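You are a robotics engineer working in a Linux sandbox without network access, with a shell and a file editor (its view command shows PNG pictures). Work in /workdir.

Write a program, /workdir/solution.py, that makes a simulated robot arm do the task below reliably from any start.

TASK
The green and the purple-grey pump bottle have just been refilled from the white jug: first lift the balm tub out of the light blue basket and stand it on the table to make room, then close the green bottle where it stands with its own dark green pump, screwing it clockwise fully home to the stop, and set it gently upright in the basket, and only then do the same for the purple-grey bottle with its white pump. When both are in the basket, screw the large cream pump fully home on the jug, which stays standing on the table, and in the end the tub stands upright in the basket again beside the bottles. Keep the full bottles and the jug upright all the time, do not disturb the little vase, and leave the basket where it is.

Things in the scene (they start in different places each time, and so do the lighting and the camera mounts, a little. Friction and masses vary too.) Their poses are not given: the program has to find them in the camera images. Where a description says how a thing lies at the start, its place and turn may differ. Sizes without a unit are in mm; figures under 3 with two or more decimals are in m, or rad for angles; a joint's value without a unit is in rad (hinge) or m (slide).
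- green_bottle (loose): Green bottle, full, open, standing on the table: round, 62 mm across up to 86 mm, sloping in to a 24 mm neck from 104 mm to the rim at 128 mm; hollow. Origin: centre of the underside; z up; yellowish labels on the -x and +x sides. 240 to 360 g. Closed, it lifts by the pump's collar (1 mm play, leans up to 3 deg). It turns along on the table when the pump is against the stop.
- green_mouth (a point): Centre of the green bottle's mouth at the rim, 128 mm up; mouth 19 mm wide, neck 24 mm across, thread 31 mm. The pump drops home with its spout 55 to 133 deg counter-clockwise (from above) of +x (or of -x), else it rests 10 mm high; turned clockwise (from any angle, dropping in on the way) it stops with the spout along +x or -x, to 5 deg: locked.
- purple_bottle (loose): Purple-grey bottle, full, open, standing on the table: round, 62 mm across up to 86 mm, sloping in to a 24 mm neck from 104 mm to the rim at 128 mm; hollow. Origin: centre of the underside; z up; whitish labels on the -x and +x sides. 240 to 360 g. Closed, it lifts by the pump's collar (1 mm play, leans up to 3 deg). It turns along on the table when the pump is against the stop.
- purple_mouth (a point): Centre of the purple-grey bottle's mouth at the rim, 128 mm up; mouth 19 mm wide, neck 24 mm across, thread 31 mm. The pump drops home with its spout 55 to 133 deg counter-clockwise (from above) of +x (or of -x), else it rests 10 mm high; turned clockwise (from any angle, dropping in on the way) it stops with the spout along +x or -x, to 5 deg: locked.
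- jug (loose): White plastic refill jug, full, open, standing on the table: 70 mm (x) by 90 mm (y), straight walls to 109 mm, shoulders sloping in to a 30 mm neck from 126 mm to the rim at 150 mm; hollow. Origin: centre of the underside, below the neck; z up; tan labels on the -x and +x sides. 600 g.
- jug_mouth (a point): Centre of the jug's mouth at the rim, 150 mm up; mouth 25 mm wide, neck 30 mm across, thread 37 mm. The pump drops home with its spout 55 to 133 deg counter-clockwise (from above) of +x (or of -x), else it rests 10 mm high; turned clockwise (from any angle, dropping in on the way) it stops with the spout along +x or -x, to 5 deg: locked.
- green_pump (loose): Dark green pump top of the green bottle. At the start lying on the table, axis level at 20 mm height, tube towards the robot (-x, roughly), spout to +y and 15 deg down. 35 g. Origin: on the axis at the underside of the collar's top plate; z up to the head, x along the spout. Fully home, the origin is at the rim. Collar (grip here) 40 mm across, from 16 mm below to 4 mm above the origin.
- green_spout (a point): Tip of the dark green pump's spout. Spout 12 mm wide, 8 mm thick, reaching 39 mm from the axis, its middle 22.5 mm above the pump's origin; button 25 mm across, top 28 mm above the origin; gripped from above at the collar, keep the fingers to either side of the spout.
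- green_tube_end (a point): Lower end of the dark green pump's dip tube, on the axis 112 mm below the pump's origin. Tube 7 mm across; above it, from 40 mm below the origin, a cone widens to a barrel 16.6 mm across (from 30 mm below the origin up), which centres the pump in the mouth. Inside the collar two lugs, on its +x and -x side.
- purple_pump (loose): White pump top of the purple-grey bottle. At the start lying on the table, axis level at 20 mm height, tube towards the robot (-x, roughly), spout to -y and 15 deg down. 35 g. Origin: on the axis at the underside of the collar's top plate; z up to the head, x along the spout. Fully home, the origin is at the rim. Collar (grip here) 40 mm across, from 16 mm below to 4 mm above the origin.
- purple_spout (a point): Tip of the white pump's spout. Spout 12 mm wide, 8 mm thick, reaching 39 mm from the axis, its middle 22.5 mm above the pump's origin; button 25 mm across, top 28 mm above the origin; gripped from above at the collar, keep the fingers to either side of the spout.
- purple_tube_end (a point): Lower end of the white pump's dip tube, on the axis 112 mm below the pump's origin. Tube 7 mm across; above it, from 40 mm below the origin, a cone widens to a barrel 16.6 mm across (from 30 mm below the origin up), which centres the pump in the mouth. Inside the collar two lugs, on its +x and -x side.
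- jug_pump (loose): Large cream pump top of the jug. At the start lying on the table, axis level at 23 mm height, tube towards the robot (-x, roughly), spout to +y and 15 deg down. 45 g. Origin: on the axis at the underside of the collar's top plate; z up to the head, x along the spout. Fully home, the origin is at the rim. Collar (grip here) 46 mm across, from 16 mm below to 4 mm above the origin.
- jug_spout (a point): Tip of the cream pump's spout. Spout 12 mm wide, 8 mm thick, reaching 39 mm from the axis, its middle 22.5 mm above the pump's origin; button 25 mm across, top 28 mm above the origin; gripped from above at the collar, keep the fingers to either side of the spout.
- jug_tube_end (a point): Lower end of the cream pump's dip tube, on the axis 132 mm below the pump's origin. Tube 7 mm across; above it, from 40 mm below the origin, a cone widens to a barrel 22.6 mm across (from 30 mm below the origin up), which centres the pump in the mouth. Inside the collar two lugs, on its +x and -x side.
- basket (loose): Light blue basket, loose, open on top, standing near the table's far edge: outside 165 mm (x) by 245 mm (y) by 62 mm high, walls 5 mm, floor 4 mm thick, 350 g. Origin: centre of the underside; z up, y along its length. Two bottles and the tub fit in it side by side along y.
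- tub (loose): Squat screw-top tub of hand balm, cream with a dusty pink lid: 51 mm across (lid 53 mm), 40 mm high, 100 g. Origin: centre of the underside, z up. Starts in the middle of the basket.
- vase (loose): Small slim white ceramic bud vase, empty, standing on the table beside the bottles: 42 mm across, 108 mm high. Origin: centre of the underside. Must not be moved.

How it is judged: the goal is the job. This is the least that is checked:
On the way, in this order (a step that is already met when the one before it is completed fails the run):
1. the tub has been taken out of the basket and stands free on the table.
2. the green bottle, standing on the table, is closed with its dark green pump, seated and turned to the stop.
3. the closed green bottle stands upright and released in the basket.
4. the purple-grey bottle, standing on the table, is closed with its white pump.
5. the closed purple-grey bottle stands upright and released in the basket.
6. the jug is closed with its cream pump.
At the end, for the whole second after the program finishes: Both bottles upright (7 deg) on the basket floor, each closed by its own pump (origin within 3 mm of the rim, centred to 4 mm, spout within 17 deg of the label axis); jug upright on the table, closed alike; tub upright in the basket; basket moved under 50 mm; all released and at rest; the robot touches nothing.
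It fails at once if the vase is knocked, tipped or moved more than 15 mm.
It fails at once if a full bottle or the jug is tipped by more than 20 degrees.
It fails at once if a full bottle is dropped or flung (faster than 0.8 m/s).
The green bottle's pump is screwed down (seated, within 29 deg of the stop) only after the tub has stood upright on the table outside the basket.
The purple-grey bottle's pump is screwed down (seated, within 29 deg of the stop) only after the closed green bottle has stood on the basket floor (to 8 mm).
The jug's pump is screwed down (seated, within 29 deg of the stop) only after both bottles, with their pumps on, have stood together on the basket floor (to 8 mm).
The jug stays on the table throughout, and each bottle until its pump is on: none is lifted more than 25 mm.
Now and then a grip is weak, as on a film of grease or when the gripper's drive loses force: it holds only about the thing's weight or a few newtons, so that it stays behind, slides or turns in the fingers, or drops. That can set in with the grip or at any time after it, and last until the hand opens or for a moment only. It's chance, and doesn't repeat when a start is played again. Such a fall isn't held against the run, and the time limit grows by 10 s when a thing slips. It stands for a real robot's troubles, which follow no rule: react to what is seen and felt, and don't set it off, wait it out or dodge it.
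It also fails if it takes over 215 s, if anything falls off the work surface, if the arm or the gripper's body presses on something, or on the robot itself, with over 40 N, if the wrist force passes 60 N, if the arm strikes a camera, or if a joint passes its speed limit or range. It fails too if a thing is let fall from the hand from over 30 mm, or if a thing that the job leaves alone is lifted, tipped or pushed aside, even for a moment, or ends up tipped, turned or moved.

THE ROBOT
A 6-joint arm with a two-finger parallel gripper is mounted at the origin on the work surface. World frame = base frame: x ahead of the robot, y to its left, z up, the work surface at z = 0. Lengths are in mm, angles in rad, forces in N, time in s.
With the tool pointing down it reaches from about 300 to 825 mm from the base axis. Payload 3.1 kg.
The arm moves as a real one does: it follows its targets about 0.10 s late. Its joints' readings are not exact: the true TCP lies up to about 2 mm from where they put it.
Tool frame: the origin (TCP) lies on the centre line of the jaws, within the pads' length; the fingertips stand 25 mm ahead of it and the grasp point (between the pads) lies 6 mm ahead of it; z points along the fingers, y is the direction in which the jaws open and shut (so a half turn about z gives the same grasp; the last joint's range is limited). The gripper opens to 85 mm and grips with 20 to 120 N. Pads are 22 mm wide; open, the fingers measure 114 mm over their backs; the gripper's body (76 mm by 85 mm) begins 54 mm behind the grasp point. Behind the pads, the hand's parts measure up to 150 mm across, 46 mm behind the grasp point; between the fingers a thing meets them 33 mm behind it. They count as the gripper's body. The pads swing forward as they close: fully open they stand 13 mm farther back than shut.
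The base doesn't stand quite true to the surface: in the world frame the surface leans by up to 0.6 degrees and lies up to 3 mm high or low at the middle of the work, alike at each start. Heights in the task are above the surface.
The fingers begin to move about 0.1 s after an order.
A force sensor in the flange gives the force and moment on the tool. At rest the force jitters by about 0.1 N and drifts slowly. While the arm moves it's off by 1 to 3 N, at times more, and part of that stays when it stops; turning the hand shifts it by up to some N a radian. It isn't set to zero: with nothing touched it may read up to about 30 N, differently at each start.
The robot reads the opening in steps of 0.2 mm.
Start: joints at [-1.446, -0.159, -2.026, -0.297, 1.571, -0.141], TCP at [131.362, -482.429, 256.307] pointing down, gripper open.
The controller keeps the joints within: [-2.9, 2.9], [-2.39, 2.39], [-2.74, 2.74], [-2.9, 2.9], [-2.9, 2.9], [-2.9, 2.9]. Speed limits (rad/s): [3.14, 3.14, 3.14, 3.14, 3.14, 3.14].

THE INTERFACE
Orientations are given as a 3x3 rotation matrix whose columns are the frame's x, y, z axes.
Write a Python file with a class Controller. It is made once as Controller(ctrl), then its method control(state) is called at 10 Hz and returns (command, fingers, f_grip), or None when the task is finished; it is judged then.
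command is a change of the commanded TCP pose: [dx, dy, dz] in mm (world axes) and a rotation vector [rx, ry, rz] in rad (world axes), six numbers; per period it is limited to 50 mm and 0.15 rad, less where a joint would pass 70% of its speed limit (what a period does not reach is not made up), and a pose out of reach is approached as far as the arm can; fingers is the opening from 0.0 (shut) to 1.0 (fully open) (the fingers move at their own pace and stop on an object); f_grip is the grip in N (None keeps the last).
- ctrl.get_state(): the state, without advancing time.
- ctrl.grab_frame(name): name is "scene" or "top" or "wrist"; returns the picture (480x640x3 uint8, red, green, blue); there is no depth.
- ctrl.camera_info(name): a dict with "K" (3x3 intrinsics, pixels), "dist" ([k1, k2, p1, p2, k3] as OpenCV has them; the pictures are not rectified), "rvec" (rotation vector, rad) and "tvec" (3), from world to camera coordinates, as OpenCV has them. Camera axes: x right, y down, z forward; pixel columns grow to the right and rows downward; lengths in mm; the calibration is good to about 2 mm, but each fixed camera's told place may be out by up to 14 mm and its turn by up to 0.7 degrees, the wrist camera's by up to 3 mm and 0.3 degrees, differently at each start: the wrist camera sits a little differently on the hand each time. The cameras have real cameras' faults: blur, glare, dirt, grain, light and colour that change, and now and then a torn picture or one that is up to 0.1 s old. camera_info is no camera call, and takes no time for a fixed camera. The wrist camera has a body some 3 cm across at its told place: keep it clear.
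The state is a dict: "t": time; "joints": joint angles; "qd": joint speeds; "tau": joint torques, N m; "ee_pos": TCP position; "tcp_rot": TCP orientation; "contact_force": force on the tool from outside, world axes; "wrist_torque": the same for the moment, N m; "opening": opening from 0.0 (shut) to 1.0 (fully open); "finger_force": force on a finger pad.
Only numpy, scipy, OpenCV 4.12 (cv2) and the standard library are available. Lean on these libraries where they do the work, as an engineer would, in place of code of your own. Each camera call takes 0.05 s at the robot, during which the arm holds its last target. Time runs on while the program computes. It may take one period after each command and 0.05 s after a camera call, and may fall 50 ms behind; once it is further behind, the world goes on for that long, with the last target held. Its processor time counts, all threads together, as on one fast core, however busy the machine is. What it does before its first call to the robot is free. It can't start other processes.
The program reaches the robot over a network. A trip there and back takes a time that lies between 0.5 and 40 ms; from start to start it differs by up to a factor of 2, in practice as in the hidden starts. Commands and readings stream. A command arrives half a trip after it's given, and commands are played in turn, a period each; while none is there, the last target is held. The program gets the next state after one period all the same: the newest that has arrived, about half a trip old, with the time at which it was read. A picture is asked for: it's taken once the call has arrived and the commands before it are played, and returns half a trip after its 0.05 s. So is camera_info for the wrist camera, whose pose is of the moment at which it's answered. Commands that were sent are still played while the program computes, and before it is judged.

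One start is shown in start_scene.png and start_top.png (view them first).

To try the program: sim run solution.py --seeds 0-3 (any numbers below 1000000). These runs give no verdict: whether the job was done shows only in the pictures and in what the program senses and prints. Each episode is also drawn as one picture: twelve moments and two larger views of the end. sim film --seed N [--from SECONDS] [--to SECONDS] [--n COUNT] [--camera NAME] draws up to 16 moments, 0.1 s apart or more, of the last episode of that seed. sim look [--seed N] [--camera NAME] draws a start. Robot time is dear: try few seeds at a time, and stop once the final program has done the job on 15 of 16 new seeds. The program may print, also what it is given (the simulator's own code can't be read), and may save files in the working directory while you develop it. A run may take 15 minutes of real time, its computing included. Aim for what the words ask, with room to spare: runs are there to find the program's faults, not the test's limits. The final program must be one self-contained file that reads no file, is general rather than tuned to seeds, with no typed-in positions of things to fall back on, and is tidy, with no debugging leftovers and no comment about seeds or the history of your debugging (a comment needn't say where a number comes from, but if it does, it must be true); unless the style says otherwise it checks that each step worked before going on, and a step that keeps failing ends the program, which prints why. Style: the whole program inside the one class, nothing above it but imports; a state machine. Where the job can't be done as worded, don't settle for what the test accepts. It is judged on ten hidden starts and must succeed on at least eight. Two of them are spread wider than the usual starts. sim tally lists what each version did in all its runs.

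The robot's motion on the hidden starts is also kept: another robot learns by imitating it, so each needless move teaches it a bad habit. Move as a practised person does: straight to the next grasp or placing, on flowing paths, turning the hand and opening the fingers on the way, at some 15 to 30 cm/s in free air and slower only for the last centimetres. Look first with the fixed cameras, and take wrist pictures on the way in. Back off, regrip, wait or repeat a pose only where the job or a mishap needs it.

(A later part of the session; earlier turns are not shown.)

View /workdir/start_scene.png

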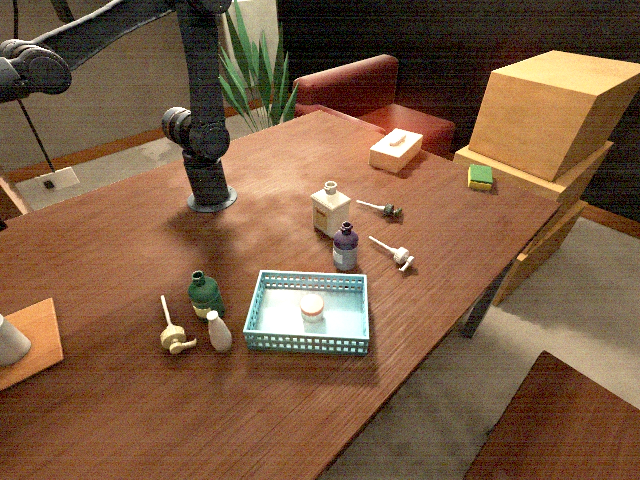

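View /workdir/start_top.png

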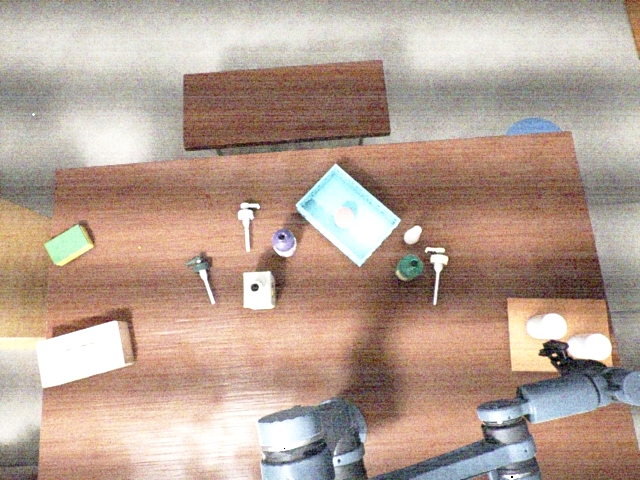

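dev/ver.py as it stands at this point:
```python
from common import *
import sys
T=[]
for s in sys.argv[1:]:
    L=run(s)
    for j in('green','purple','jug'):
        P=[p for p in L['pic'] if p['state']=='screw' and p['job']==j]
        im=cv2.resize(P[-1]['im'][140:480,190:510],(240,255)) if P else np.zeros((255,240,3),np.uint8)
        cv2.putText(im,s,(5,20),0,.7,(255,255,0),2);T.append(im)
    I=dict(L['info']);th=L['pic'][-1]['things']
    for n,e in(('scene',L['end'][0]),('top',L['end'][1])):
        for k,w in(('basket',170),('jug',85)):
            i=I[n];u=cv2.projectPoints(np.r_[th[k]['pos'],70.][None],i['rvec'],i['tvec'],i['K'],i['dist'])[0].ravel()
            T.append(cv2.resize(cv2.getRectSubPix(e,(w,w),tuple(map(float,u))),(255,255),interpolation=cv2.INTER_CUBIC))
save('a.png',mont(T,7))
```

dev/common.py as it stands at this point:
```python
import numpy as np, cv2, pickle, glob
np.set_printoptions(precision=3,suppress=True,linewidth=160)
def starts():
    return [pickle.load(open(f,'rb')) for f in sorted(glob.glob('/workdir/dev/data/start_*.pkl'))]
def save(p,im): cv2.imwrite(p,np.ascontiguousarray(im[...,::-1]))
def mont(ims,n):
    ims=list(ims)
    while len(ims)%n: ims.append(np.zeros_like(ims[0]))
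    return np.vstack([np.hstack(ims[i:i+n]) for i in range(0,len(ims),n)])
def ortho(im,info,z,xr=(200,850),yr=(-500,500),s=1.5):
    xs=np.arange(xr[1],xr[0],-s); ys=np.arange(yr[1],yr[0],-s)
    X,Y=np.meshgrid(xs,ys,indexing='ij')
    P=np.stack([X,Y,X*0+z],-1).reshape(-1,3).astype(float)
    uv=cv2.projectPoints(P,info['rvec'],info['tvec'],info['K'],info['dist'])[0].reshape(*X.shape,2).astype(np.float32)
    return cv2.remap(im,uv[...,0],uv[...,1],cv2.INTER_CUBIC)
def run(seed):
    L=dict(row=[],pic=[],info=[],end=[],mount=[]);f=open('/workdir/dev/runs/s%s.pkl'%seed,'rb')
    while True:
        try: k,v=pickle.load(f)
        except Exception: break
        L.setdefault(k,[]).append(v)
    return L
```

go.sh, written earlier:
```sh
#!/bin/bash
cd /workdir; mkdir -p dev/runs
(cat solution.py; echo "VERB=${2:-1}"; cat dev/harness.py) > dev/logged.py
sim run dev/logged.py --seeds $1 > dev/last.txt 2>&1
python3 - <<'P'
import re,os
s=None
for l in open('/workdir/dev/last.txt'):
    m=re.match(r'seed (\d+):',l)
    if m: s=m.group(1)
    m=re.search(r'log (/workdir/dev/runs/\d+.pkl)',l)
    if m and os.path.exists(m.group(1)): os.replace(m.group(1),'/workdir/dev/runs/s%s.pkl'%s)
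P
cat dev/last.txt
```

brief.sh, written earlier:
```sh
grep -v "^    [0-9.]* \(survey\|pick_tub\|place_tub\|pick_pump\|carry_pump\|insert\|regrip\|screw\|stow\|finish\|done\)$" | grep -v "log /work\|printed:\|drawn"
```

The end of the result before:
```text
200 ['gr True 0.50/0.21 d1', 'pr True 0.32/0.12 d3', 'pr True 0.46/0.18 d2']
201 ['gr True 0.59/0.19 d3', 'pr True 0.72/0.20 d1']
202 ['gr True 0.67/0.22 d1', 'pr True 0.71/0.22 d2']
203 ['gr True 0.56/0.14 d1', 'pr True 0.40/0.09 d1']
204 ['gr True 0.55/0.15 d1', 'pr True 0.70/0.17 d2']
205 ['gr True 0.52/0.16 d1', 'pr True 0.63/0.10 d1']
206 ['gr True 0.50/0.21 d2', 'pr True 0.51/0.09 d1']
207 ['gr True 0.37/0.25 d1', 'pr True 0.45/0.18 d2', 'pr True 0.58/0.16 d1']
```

```bash
cd /workdir; cp solution.py dev/v9.py; md5sum solution.py; dev/go.sh 300-307 | sh dev/brief.sh | grep -v "plan tilt\|drops True\|feed 2.0"
```

```text
78698f9c75597b348ffd39fe6be8c5ec  solution.py
seed 300: ran (88.28 s, 1.93 s of it while the program computed)
  peaks (forces smoothed over 0.04 s; joint_speed as a share of its limit): {'wrist_N': 9.74, 'joint_speed': 0.5}
        hold True 0.46 0.45
        drops False [32. 27.]
        feed 12.0
        closure True d=[1.5 1.5] proud 10->10 dyaw -0 angle [32. 27.] left 140
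    26.0 seat
        26.2 WEAK True 3.5
        27.3 WEAK False 52.3
        lock None dyaw -4 angle [ 0. -5.] lead 0.0
        along True [0.67 0.48]
        hold True 0.46 0.47
        closure True d=[-2.2  0. ] proud 0->0 dyaw 0 angle [97. 92.] left 140
        lock None dyaw -0 angle [2.] lead 0.0
        along True [0.57 0.46]
        hold True 0.40 0.40
        closure True d=[-2.2 -2.2] proud 0->0 dyaw 0 angle [95.] left 105
        lock None dyaw 4 angle [3.] lead 0.0
    Done at 86.8 s
    END 86.7 jobs left []
seed 301: ran (91.87 s, 1.6 s of it while the program computed)
  peaks (forces smoothed over 0.04 s; joint_speed as a share of its limit): {'wrist_N': 20.25, 'joint_speed': 0.56}
        hold True 0.35 0.35
        closure True d=[0.  2.2] proud 0->0 dyaw 0 angle [94.] left 140
        lock None dyaw -0 angle [-1.] lead 0.0
        along True [0.49 0.4 ]
        hold True 0.51 0.51
        drops False [32. 27.]
        feed 12.0
        closure True d=[-1.5  1.5] proud 10->10 dyaw 0 angle [32. 27.] left 140
    48.1 seat
    51.8 s, seat: the purple_pump needs a fresh grip; going on with regrip
        closure True d=[ 0.8 -0.8] proud 0->0 dyaw -4 angle [90. 85.] left 140
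        lock None dyaw -0 angle [0.] lead 0.0
        along True [0.79 0.53]
        hold True 0.33 0.32
        closure True d=[-0.8  0. ] proud 0->0 dyaw 0 angle [98.] left 108
        lock None dyaw -0 angle [-3.] lead 0.0
    Done at 90.3 s
    END 90.2 jobs left []
seed 302: ran (90.02 s, 1.61 s of it while the program computed)
  peaks (forces smoothed over 0.04 s; joint_speed as a share of its limit): {'wrist_N': 6.96, 'joint_speed': 0.51}
        hold True 0.34 0.34
        drops False [37.]
        feed 12.0
        closure False d=[1.5 0. ] proud 10->10 dyaw 0 angle [37.] left 140
    24.5 seat
    28.2 s, seat: the green_pump needs a fresh grip; going on with regrip
        closure True d=[-0.8 -0.8] proud 0->0 dyaw -0 angle [94.] left 140
        lock None dyaw -0 angle [ 4. -1.] lead 0.0
        along True [0.66 0.43]
        hold True 0.39 0.37
        46.5 WEAK True 12.7
        50.3 WEAK False 9.2
        closure True d=[-3.  0.] proud 0->0 dyaw -0 angle [95.] left 140
        lock None dyaw -0 angle [0.] lead 0.0
        along True [0.69 0.33]
        hold True 0.48 0.47
        closure True d=[0. 0.] proud 0->0 dyaw 0 angle [111.] left 121
        lock None dyaw -0 angle [-3.] lead 0.0
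    Done at 88.5 s
    END 88.4 jobs left []
seed 303: ran (99.12 s, 2.12 s of it while the program computed)
  peaks (forces smoothed over 0.04 s; joint_speed as a share of its limit): {'wrist_N': 21.81, 'joint_speed': 0.55}
        14.9 WEAK True 1.7
        15.2 WEAK False 50.0
        hold False 0.08 0.35
    17.5 s, carry_pump: the green_pump has moved in the fingers; going on with put_back
    17.5 put_back
        24.9 WEAK True 12.1
    25.4 slipped
    25.9 s, slipped: the green_pump stayed behind; going on with pick_pump
        25.9 WEAK False 0.0
        hold True 0.33 0.33
        drops False [155.]
        feed 12.0
        closure True d=[ 0.8 -1.5] proud 10->10 dyaw -4 angle [-29.] left 140
    38.8 seat
        lock None dyaw 4 angle [3.] lead 0.0
        along True [0.68 0.5 ]
        hold True 0.53 0.52
        closure True d=[-1.5  0.8] proud 0->0 dyaw 0 angle [107. 102.  97.] left 140
        lock None dyaw -0 angle [117.] lead 0.2
        along True [0.71 0.49]
        hold True 0.44 0.43
        closure True d=[0.8 0.8] proud 0->0 dyaw 0 angle [100.] left 110
        lock None dyaw -0 angle [-2.] lead 0.0
    Done at 97.6 s
    END 97.5 jobs left []
seed 304: ran (83.88 s, 1.23 s of it while the program computed)
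  peaks (forces smoothed over 0.04 s; joint_speed as a share of its limit): {'wrist_N': 13.65, 'joint_speed': 0.53}
        hold True 0.43 0.43
        closure True d=[ 0.8 -1.5] proud 0->0 dyaw -0 angle [94.] left 140
        lock None dyaw -0 angle [-1.] lead 0.0
        along True [0.64 0.43]
        hold True 0.32 0.35
        closure True d=[-0.8  0.8] proud 0->0 dyaw 0 angle [94.] left 140
        lock None dyaw -0 angle [-1.] lead 0.0
        along True [0.69 0.31]
        hold True 0.46 0.46
        closure True d=[0. 0.] proud 0->0 dyaw 0 angle [113.] left 123
        lock None dyaw 4 angle [1.] lead 0.0
    Done at 82.3 s
    END 82.2 jobs left []
seed 305: ran (90.3 s, 1.68 s of it while the program computed)
  peaks (forces smoothed over 0.04 s; joint_speed as a share of its limit): {'wrist_N': 10.66, 'joint_speed': 0.51}
        hold True 0.30 0.30
        closure True d=[-0.8  0. ] proud 0->0 dyaw 0 angle [103.] left 140
        lock None dyaw -0 angle [-2.] lead 0.0
        along True [0.53 0.38]
        hold True 0.47 0.47
        closure True d=[-0.8  0. ] proud 0->0 dyaw -4 angle [66.] left 140
        lock None dyaw 4 angle [-0.] lead 0.0
        along True [0.65 0.42]
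        hold True 0.41 0.42
        drops False [35.]
        feed 12.0
        closure True d=[0.  1.5] proud 10->10 dyaw -0 angle [35.] left 45
    69.8 seat
    73.5 s, seat: the jug_pump needs a fresh grip; going on with regrip
        closure True d=[0. 0.] proud 0->0 dyaw -0 angle [93.] left 103
        lock None dyaw -0 angle [-2.] lead 0.0
    Done at 88.7 s
    END 88.7 jobs left []
seed 306: ran (92.87 s, 1.19 s of it while the program computed)
  peaks (forces smoothed over 0.04 s; joint_speed as a share of its limit): {'wrist_N': 11.11, 'joint_speed': 0.56}
        hold True 0.22 0.22
        closure True d=[2.2 0.8] proud 0->0 dyaw 0 angle [100.  95.  90.] left 140
        lock None dyaw -0 angle [ -5. 145.] lead 0.0
        along True [0.59 0.41]
        hold True 0.25 0.25
        drops False [23.]
        feed 12.0
        closure True d=[0.8 0.8] proud 10->10 dyaw -4 angle [19.] left 140
    49.2 seat
    52.7 s, seat: the purple_pump needs a fresh grip; going on with regrip
        closure True d=[0.8 0. ] proud 0->0 dyaw -0 angle [94.] left 140
        lock None dyaw -0 angle [114.  -1.  -6.] lead 0.1
        along True [0.67 0.46]
        fit jug_pump 0.39 d=[3.5 9.5] 2.3
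        hold True 0.37 0.36
        closure True d=[-2.2 -1.5] proud 0->0 dyaw -4 angle [84.] left 94
        lock None dyaw -0 angle [-4.] lead 0.0
    Done at 91.3 s
    END 91.3 jobs left []
seed 307: ran (83.06 s, 1.39 s of it while the program computed)
  peaks (forces smoothed over 0.04 s; joint_speed as a share of its limit): {'wrist_N': 11.87, 'joint_speed': 0.55}
        hold True 0.36 0.36
        closure True d=[-1.5  0. ] proud 0->0 dyaw 0 angle [95.] left 140
        lock None dyaw -0 angle [  0.  -5. -25.] lead 0.0
        along True [0.63 0.51]
        hold True 0.40 0.40
        closure True d=[-1.5 -0.8] proud 0->0 dyaw -0 angle [115.] left 140
        lock None dyaw -0 angle [  0.  -5. -25.] lead 0.0
        along True [0.76 0.5 ]
        hold True 0.44 0.43
        closure True d=[-1.5  3. ] proud 0->0 dyaw -4 angle [95.] left 105
        lock None dyaw 8 angle [2.] lead 0.0
    Done at 81.5 s
    END 81.4 jobs left []
8 run
```

```bash
cd /workdir/dev; python3 ver.py 300 301 302 303 304 305 306 307; cd ..; sim run solution.py --seeds 308-315 2>&1 | tee dev/plain.txt
```

View /workdir/dev/a.png

```text
seed 308: ran (88.11 s, 2.19 s of it while the program computed)
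  peaks (forces smoothed over 0.04 s; joint_speed as a share of its limit): {'wrist_N': 6.3, 'joint_speed': 0.51}
  printed:
    Done at 86.8 s
seed 309: ran (92.97 s, 1.8 s of it while the program computed)
  peaks (forces smoothed over 0.04 s; joint_speed as a share of its limit): {'wrist_N': 8.82, 'joint_speed': 0.53}
  printed:
    53.7 s, seat: the purple_pump needs a fresh grip; going on with regrip
    Done at 91.7 s
seed 310: ran (82.74 s, 2.01 s of it while the program computed)
  peaks (forces smoothed over 0.04 s; joint_speed as a share of its limit): {'wrist_N': 10.97, 'joint_speed': 0.47}
  printed:
    Done at 81.4 s
seed 311: ran (83.52 s, 1.89 s of it while the program computed)
  peaks (forces smoothed over 0.04 s; joint_speed as a share of its limit): {'wrist_N': 16.9, 'joint_speed': 0.51}
  printed:
    Done at 82.2 s
seed 312: ran (9.9 s, 4.81 s of it while the program computed)
  peaks (forces smoothed over 0.04 s; joint_speed as a share of its limit): {'wrist_N': 1.29, 'joint_speed': 0.01}
  printed:
    1.6 s, survey: cannot find the vase; going on with survey
    3.1 s, survey: cannot find the vase; going on with survey
    5.0 s, survey: cannot find the vase; going on with survey
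    6.7 s, survey: cannot find the vase; going on with survey
    Stopped at 8.6 s in survey: cannot find the vase; the step has failed 5 times
seed 313: ran (90.09 s, 1.26 s of it while the program computed)
  peaks (forces smoothed over 0.04 s; joint_speed as a share of its limit): {'wrist_N': 9.56, 'joint_speed': 0.48}
  printed:
    49.5 s, screw: the purple_pump slipped in the fingers; going on with regrip
    Done at 88.8 s
seed 314: ran (10.53 s, 4.87 s of it while the program computed)
  peaks (forces smoothed over 0.04 s; joint_speed as a share of its limit): {'wrist_N': 1.29, 'joint_speed': 0.01}
  printed:
    1.7 s, survey: cannot find the jug_pump; going on with survey
    3.5 s, survey: cannot find the jug_pump; going on with survey
    5.4 s, survey: cannot find the jug_pump; going on with survey
    7.3 s, survey: cannot find the jug_pump; going on with survey
    Stopped at 9.2 s in survey: cannot find the jug_pump; the step has failed 5 times
seed 315: ran (87.43 s, 0.88 s of it while the program computed)
  peaks (forces smoothed over 0.04 s; joint_speed as a share of its limit): {'wrist_N': 28.96, 'joint_speed': 0.53}
  printed:
    28.4 s, slipped: the green slipped in the fingers; going on with put_back
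    Done at 86.1 s
seed 308 drawn, picture: /workdir/pics/film_86_308.png
seed 309 drawn, picture: /workdir/pics/film_86_309.png
seed 310 drawn, picture: /workdir/pics/film_86_310.png
seed 311 drawn, picture: /workdir/pics/film_86_311.png
seed 312 drawn, picture: /workdir/pics/film_86_312.png
seed 313 drawn, picture: /workdir/pics/film_86_313.png
seed 314 drawn, picture: /workdir/pics/film_86_314.png
seed 315 drawn, picture: /workdir/pics/film_86_315.png
8 run
```

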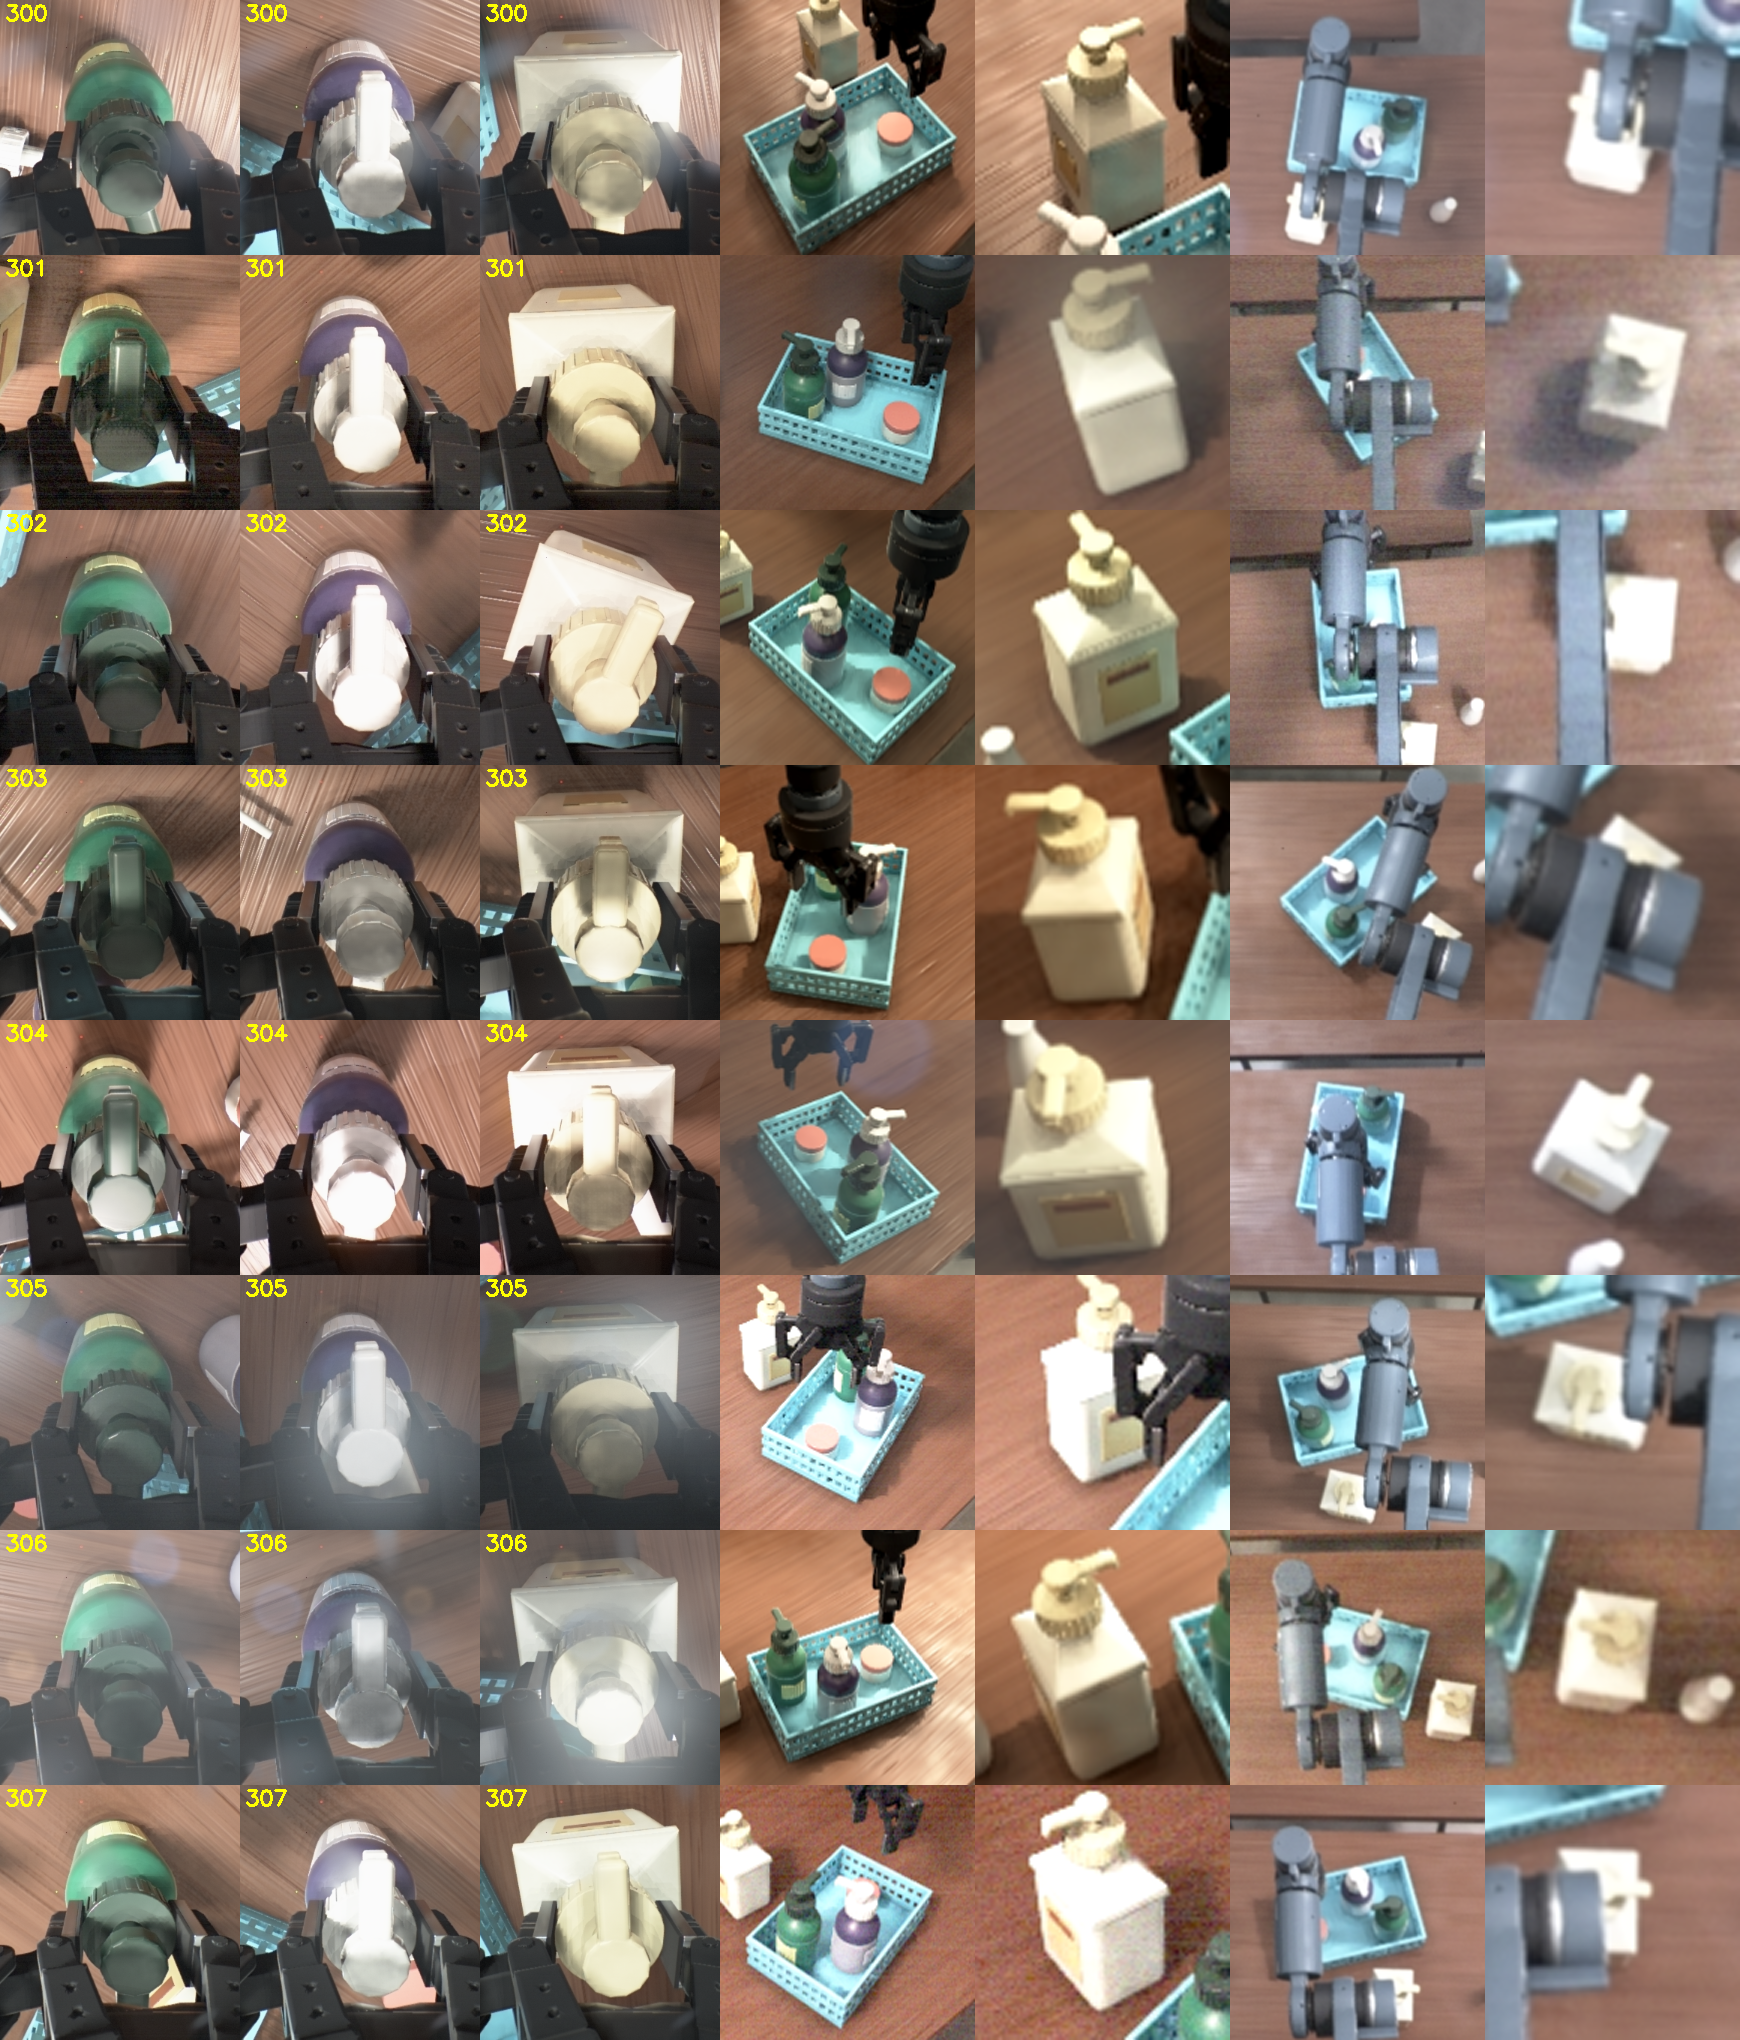

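```bash
cd /workdir; cat dev/probe0.py; cat dev/t5.py | head -20; ls dev/data | head -5; sim film --seed 315 --from 26.5 --to 34 --n 16 --camera wrist
```

```text
import numpy as np, cv2, pickle, os, time
class Controller:
    def __init__(s, ctrl):
        s.c=ctrl
        d={'state':ctrl.get_state()}
        for n in ('scene','top','wrist'):
            d[n]=[ctrl.grab_frame(n) for _ in range(3 if n!='wrist' else 1)]
            d[n+'_info']=ctrl.camera_info(n)
        pickle.dump(d,open('/workdir/dev/data/start_%d.pkl'%time.time_ns(),'wb'))
    def control(s,st):
        return None
# offline: survey + planning on saved starts
import sys; sys.path.insert(0,'/workdir')
from common import *
from solution import Controller
import time
class Fake:
    def __init__(s,d): s.d=d; s.k={}
    def get_state(s): return s.d['state']
    def camera_info(s,n): return s.d[n+'_info']
    def grab_frame(s,n): s.k[n]=s.k.get(n,-1)+1; return s.d[n][s.k[n]%len(s.d[n])]
if __name__=='__main__':
  W=[]
  for i,d in enumerate(starts()):
    c=Controller(Fake(d)); t0=time.process_time(); c.control(d['state']); t1=time.process_time()
    s='%d %.1fs '%(i,t1-t0)+' '.join('%.2f'%t.score for t in c.things.values())
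    vp=c._viewpoint([c.things[n] for n in('green','purple','jug')]); s+=' vp %s'%vp[:3].round()
    c.things['tub'].pos=c._parking_spot();c.things['tub'].floor=0; s+=' park %s'%c.things['tub'].pos
    for n in('green','purple','jug'):
        p=c._plan_pump(c.things[n],c.things[n+'_pump']); s+=' | %s'%(p and '%.0f %.0f %s'%(np.degrees(p.tilt),np.degrees(p.heading),np.round(p.room)))
    print(s,'%.2f'%(time.process_time()-t1)); W.append({k:(t.pos,t.yaw) for k,t in c.things.items()})
kin.pkl
start_1799219113430382113.pkl
start_1799219114295188297.pkl
start_1799219144322922313.pkl
start_1799219145769878636.pkl
picture: /workdir/pics/part_1_315.png
```

```bash
cd /workdir; mkdir -p dev/data2; sed 's#dev/data/#dev/data2/#' dev/probe0.py > dev/probe3.py; sim run dev/probe3.py --seeds 312,314 | grep -c ran; time sim run dev/probe3.py --seeds 400-439 | grep -c ran; ls dev/data2 | wc -l; cd dev; python3 - <<'E'
from common import *
D=[pickle.load(open(f,'rb')) for f in sorted(glob.glob('data2/*.pkl'))[:2]]
save('a.png',mont([cv2.resize(d[n][0],None,fx=1.4,fy=1.4) for d in D for n in('top','scene')],2))
E
```

View /workdir/dev/a.png

View /workdir/pics/part_1_315.png

```text
2
40
42

real	4m1.718s
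user	0m0.054s
sys	0m0.034s
```

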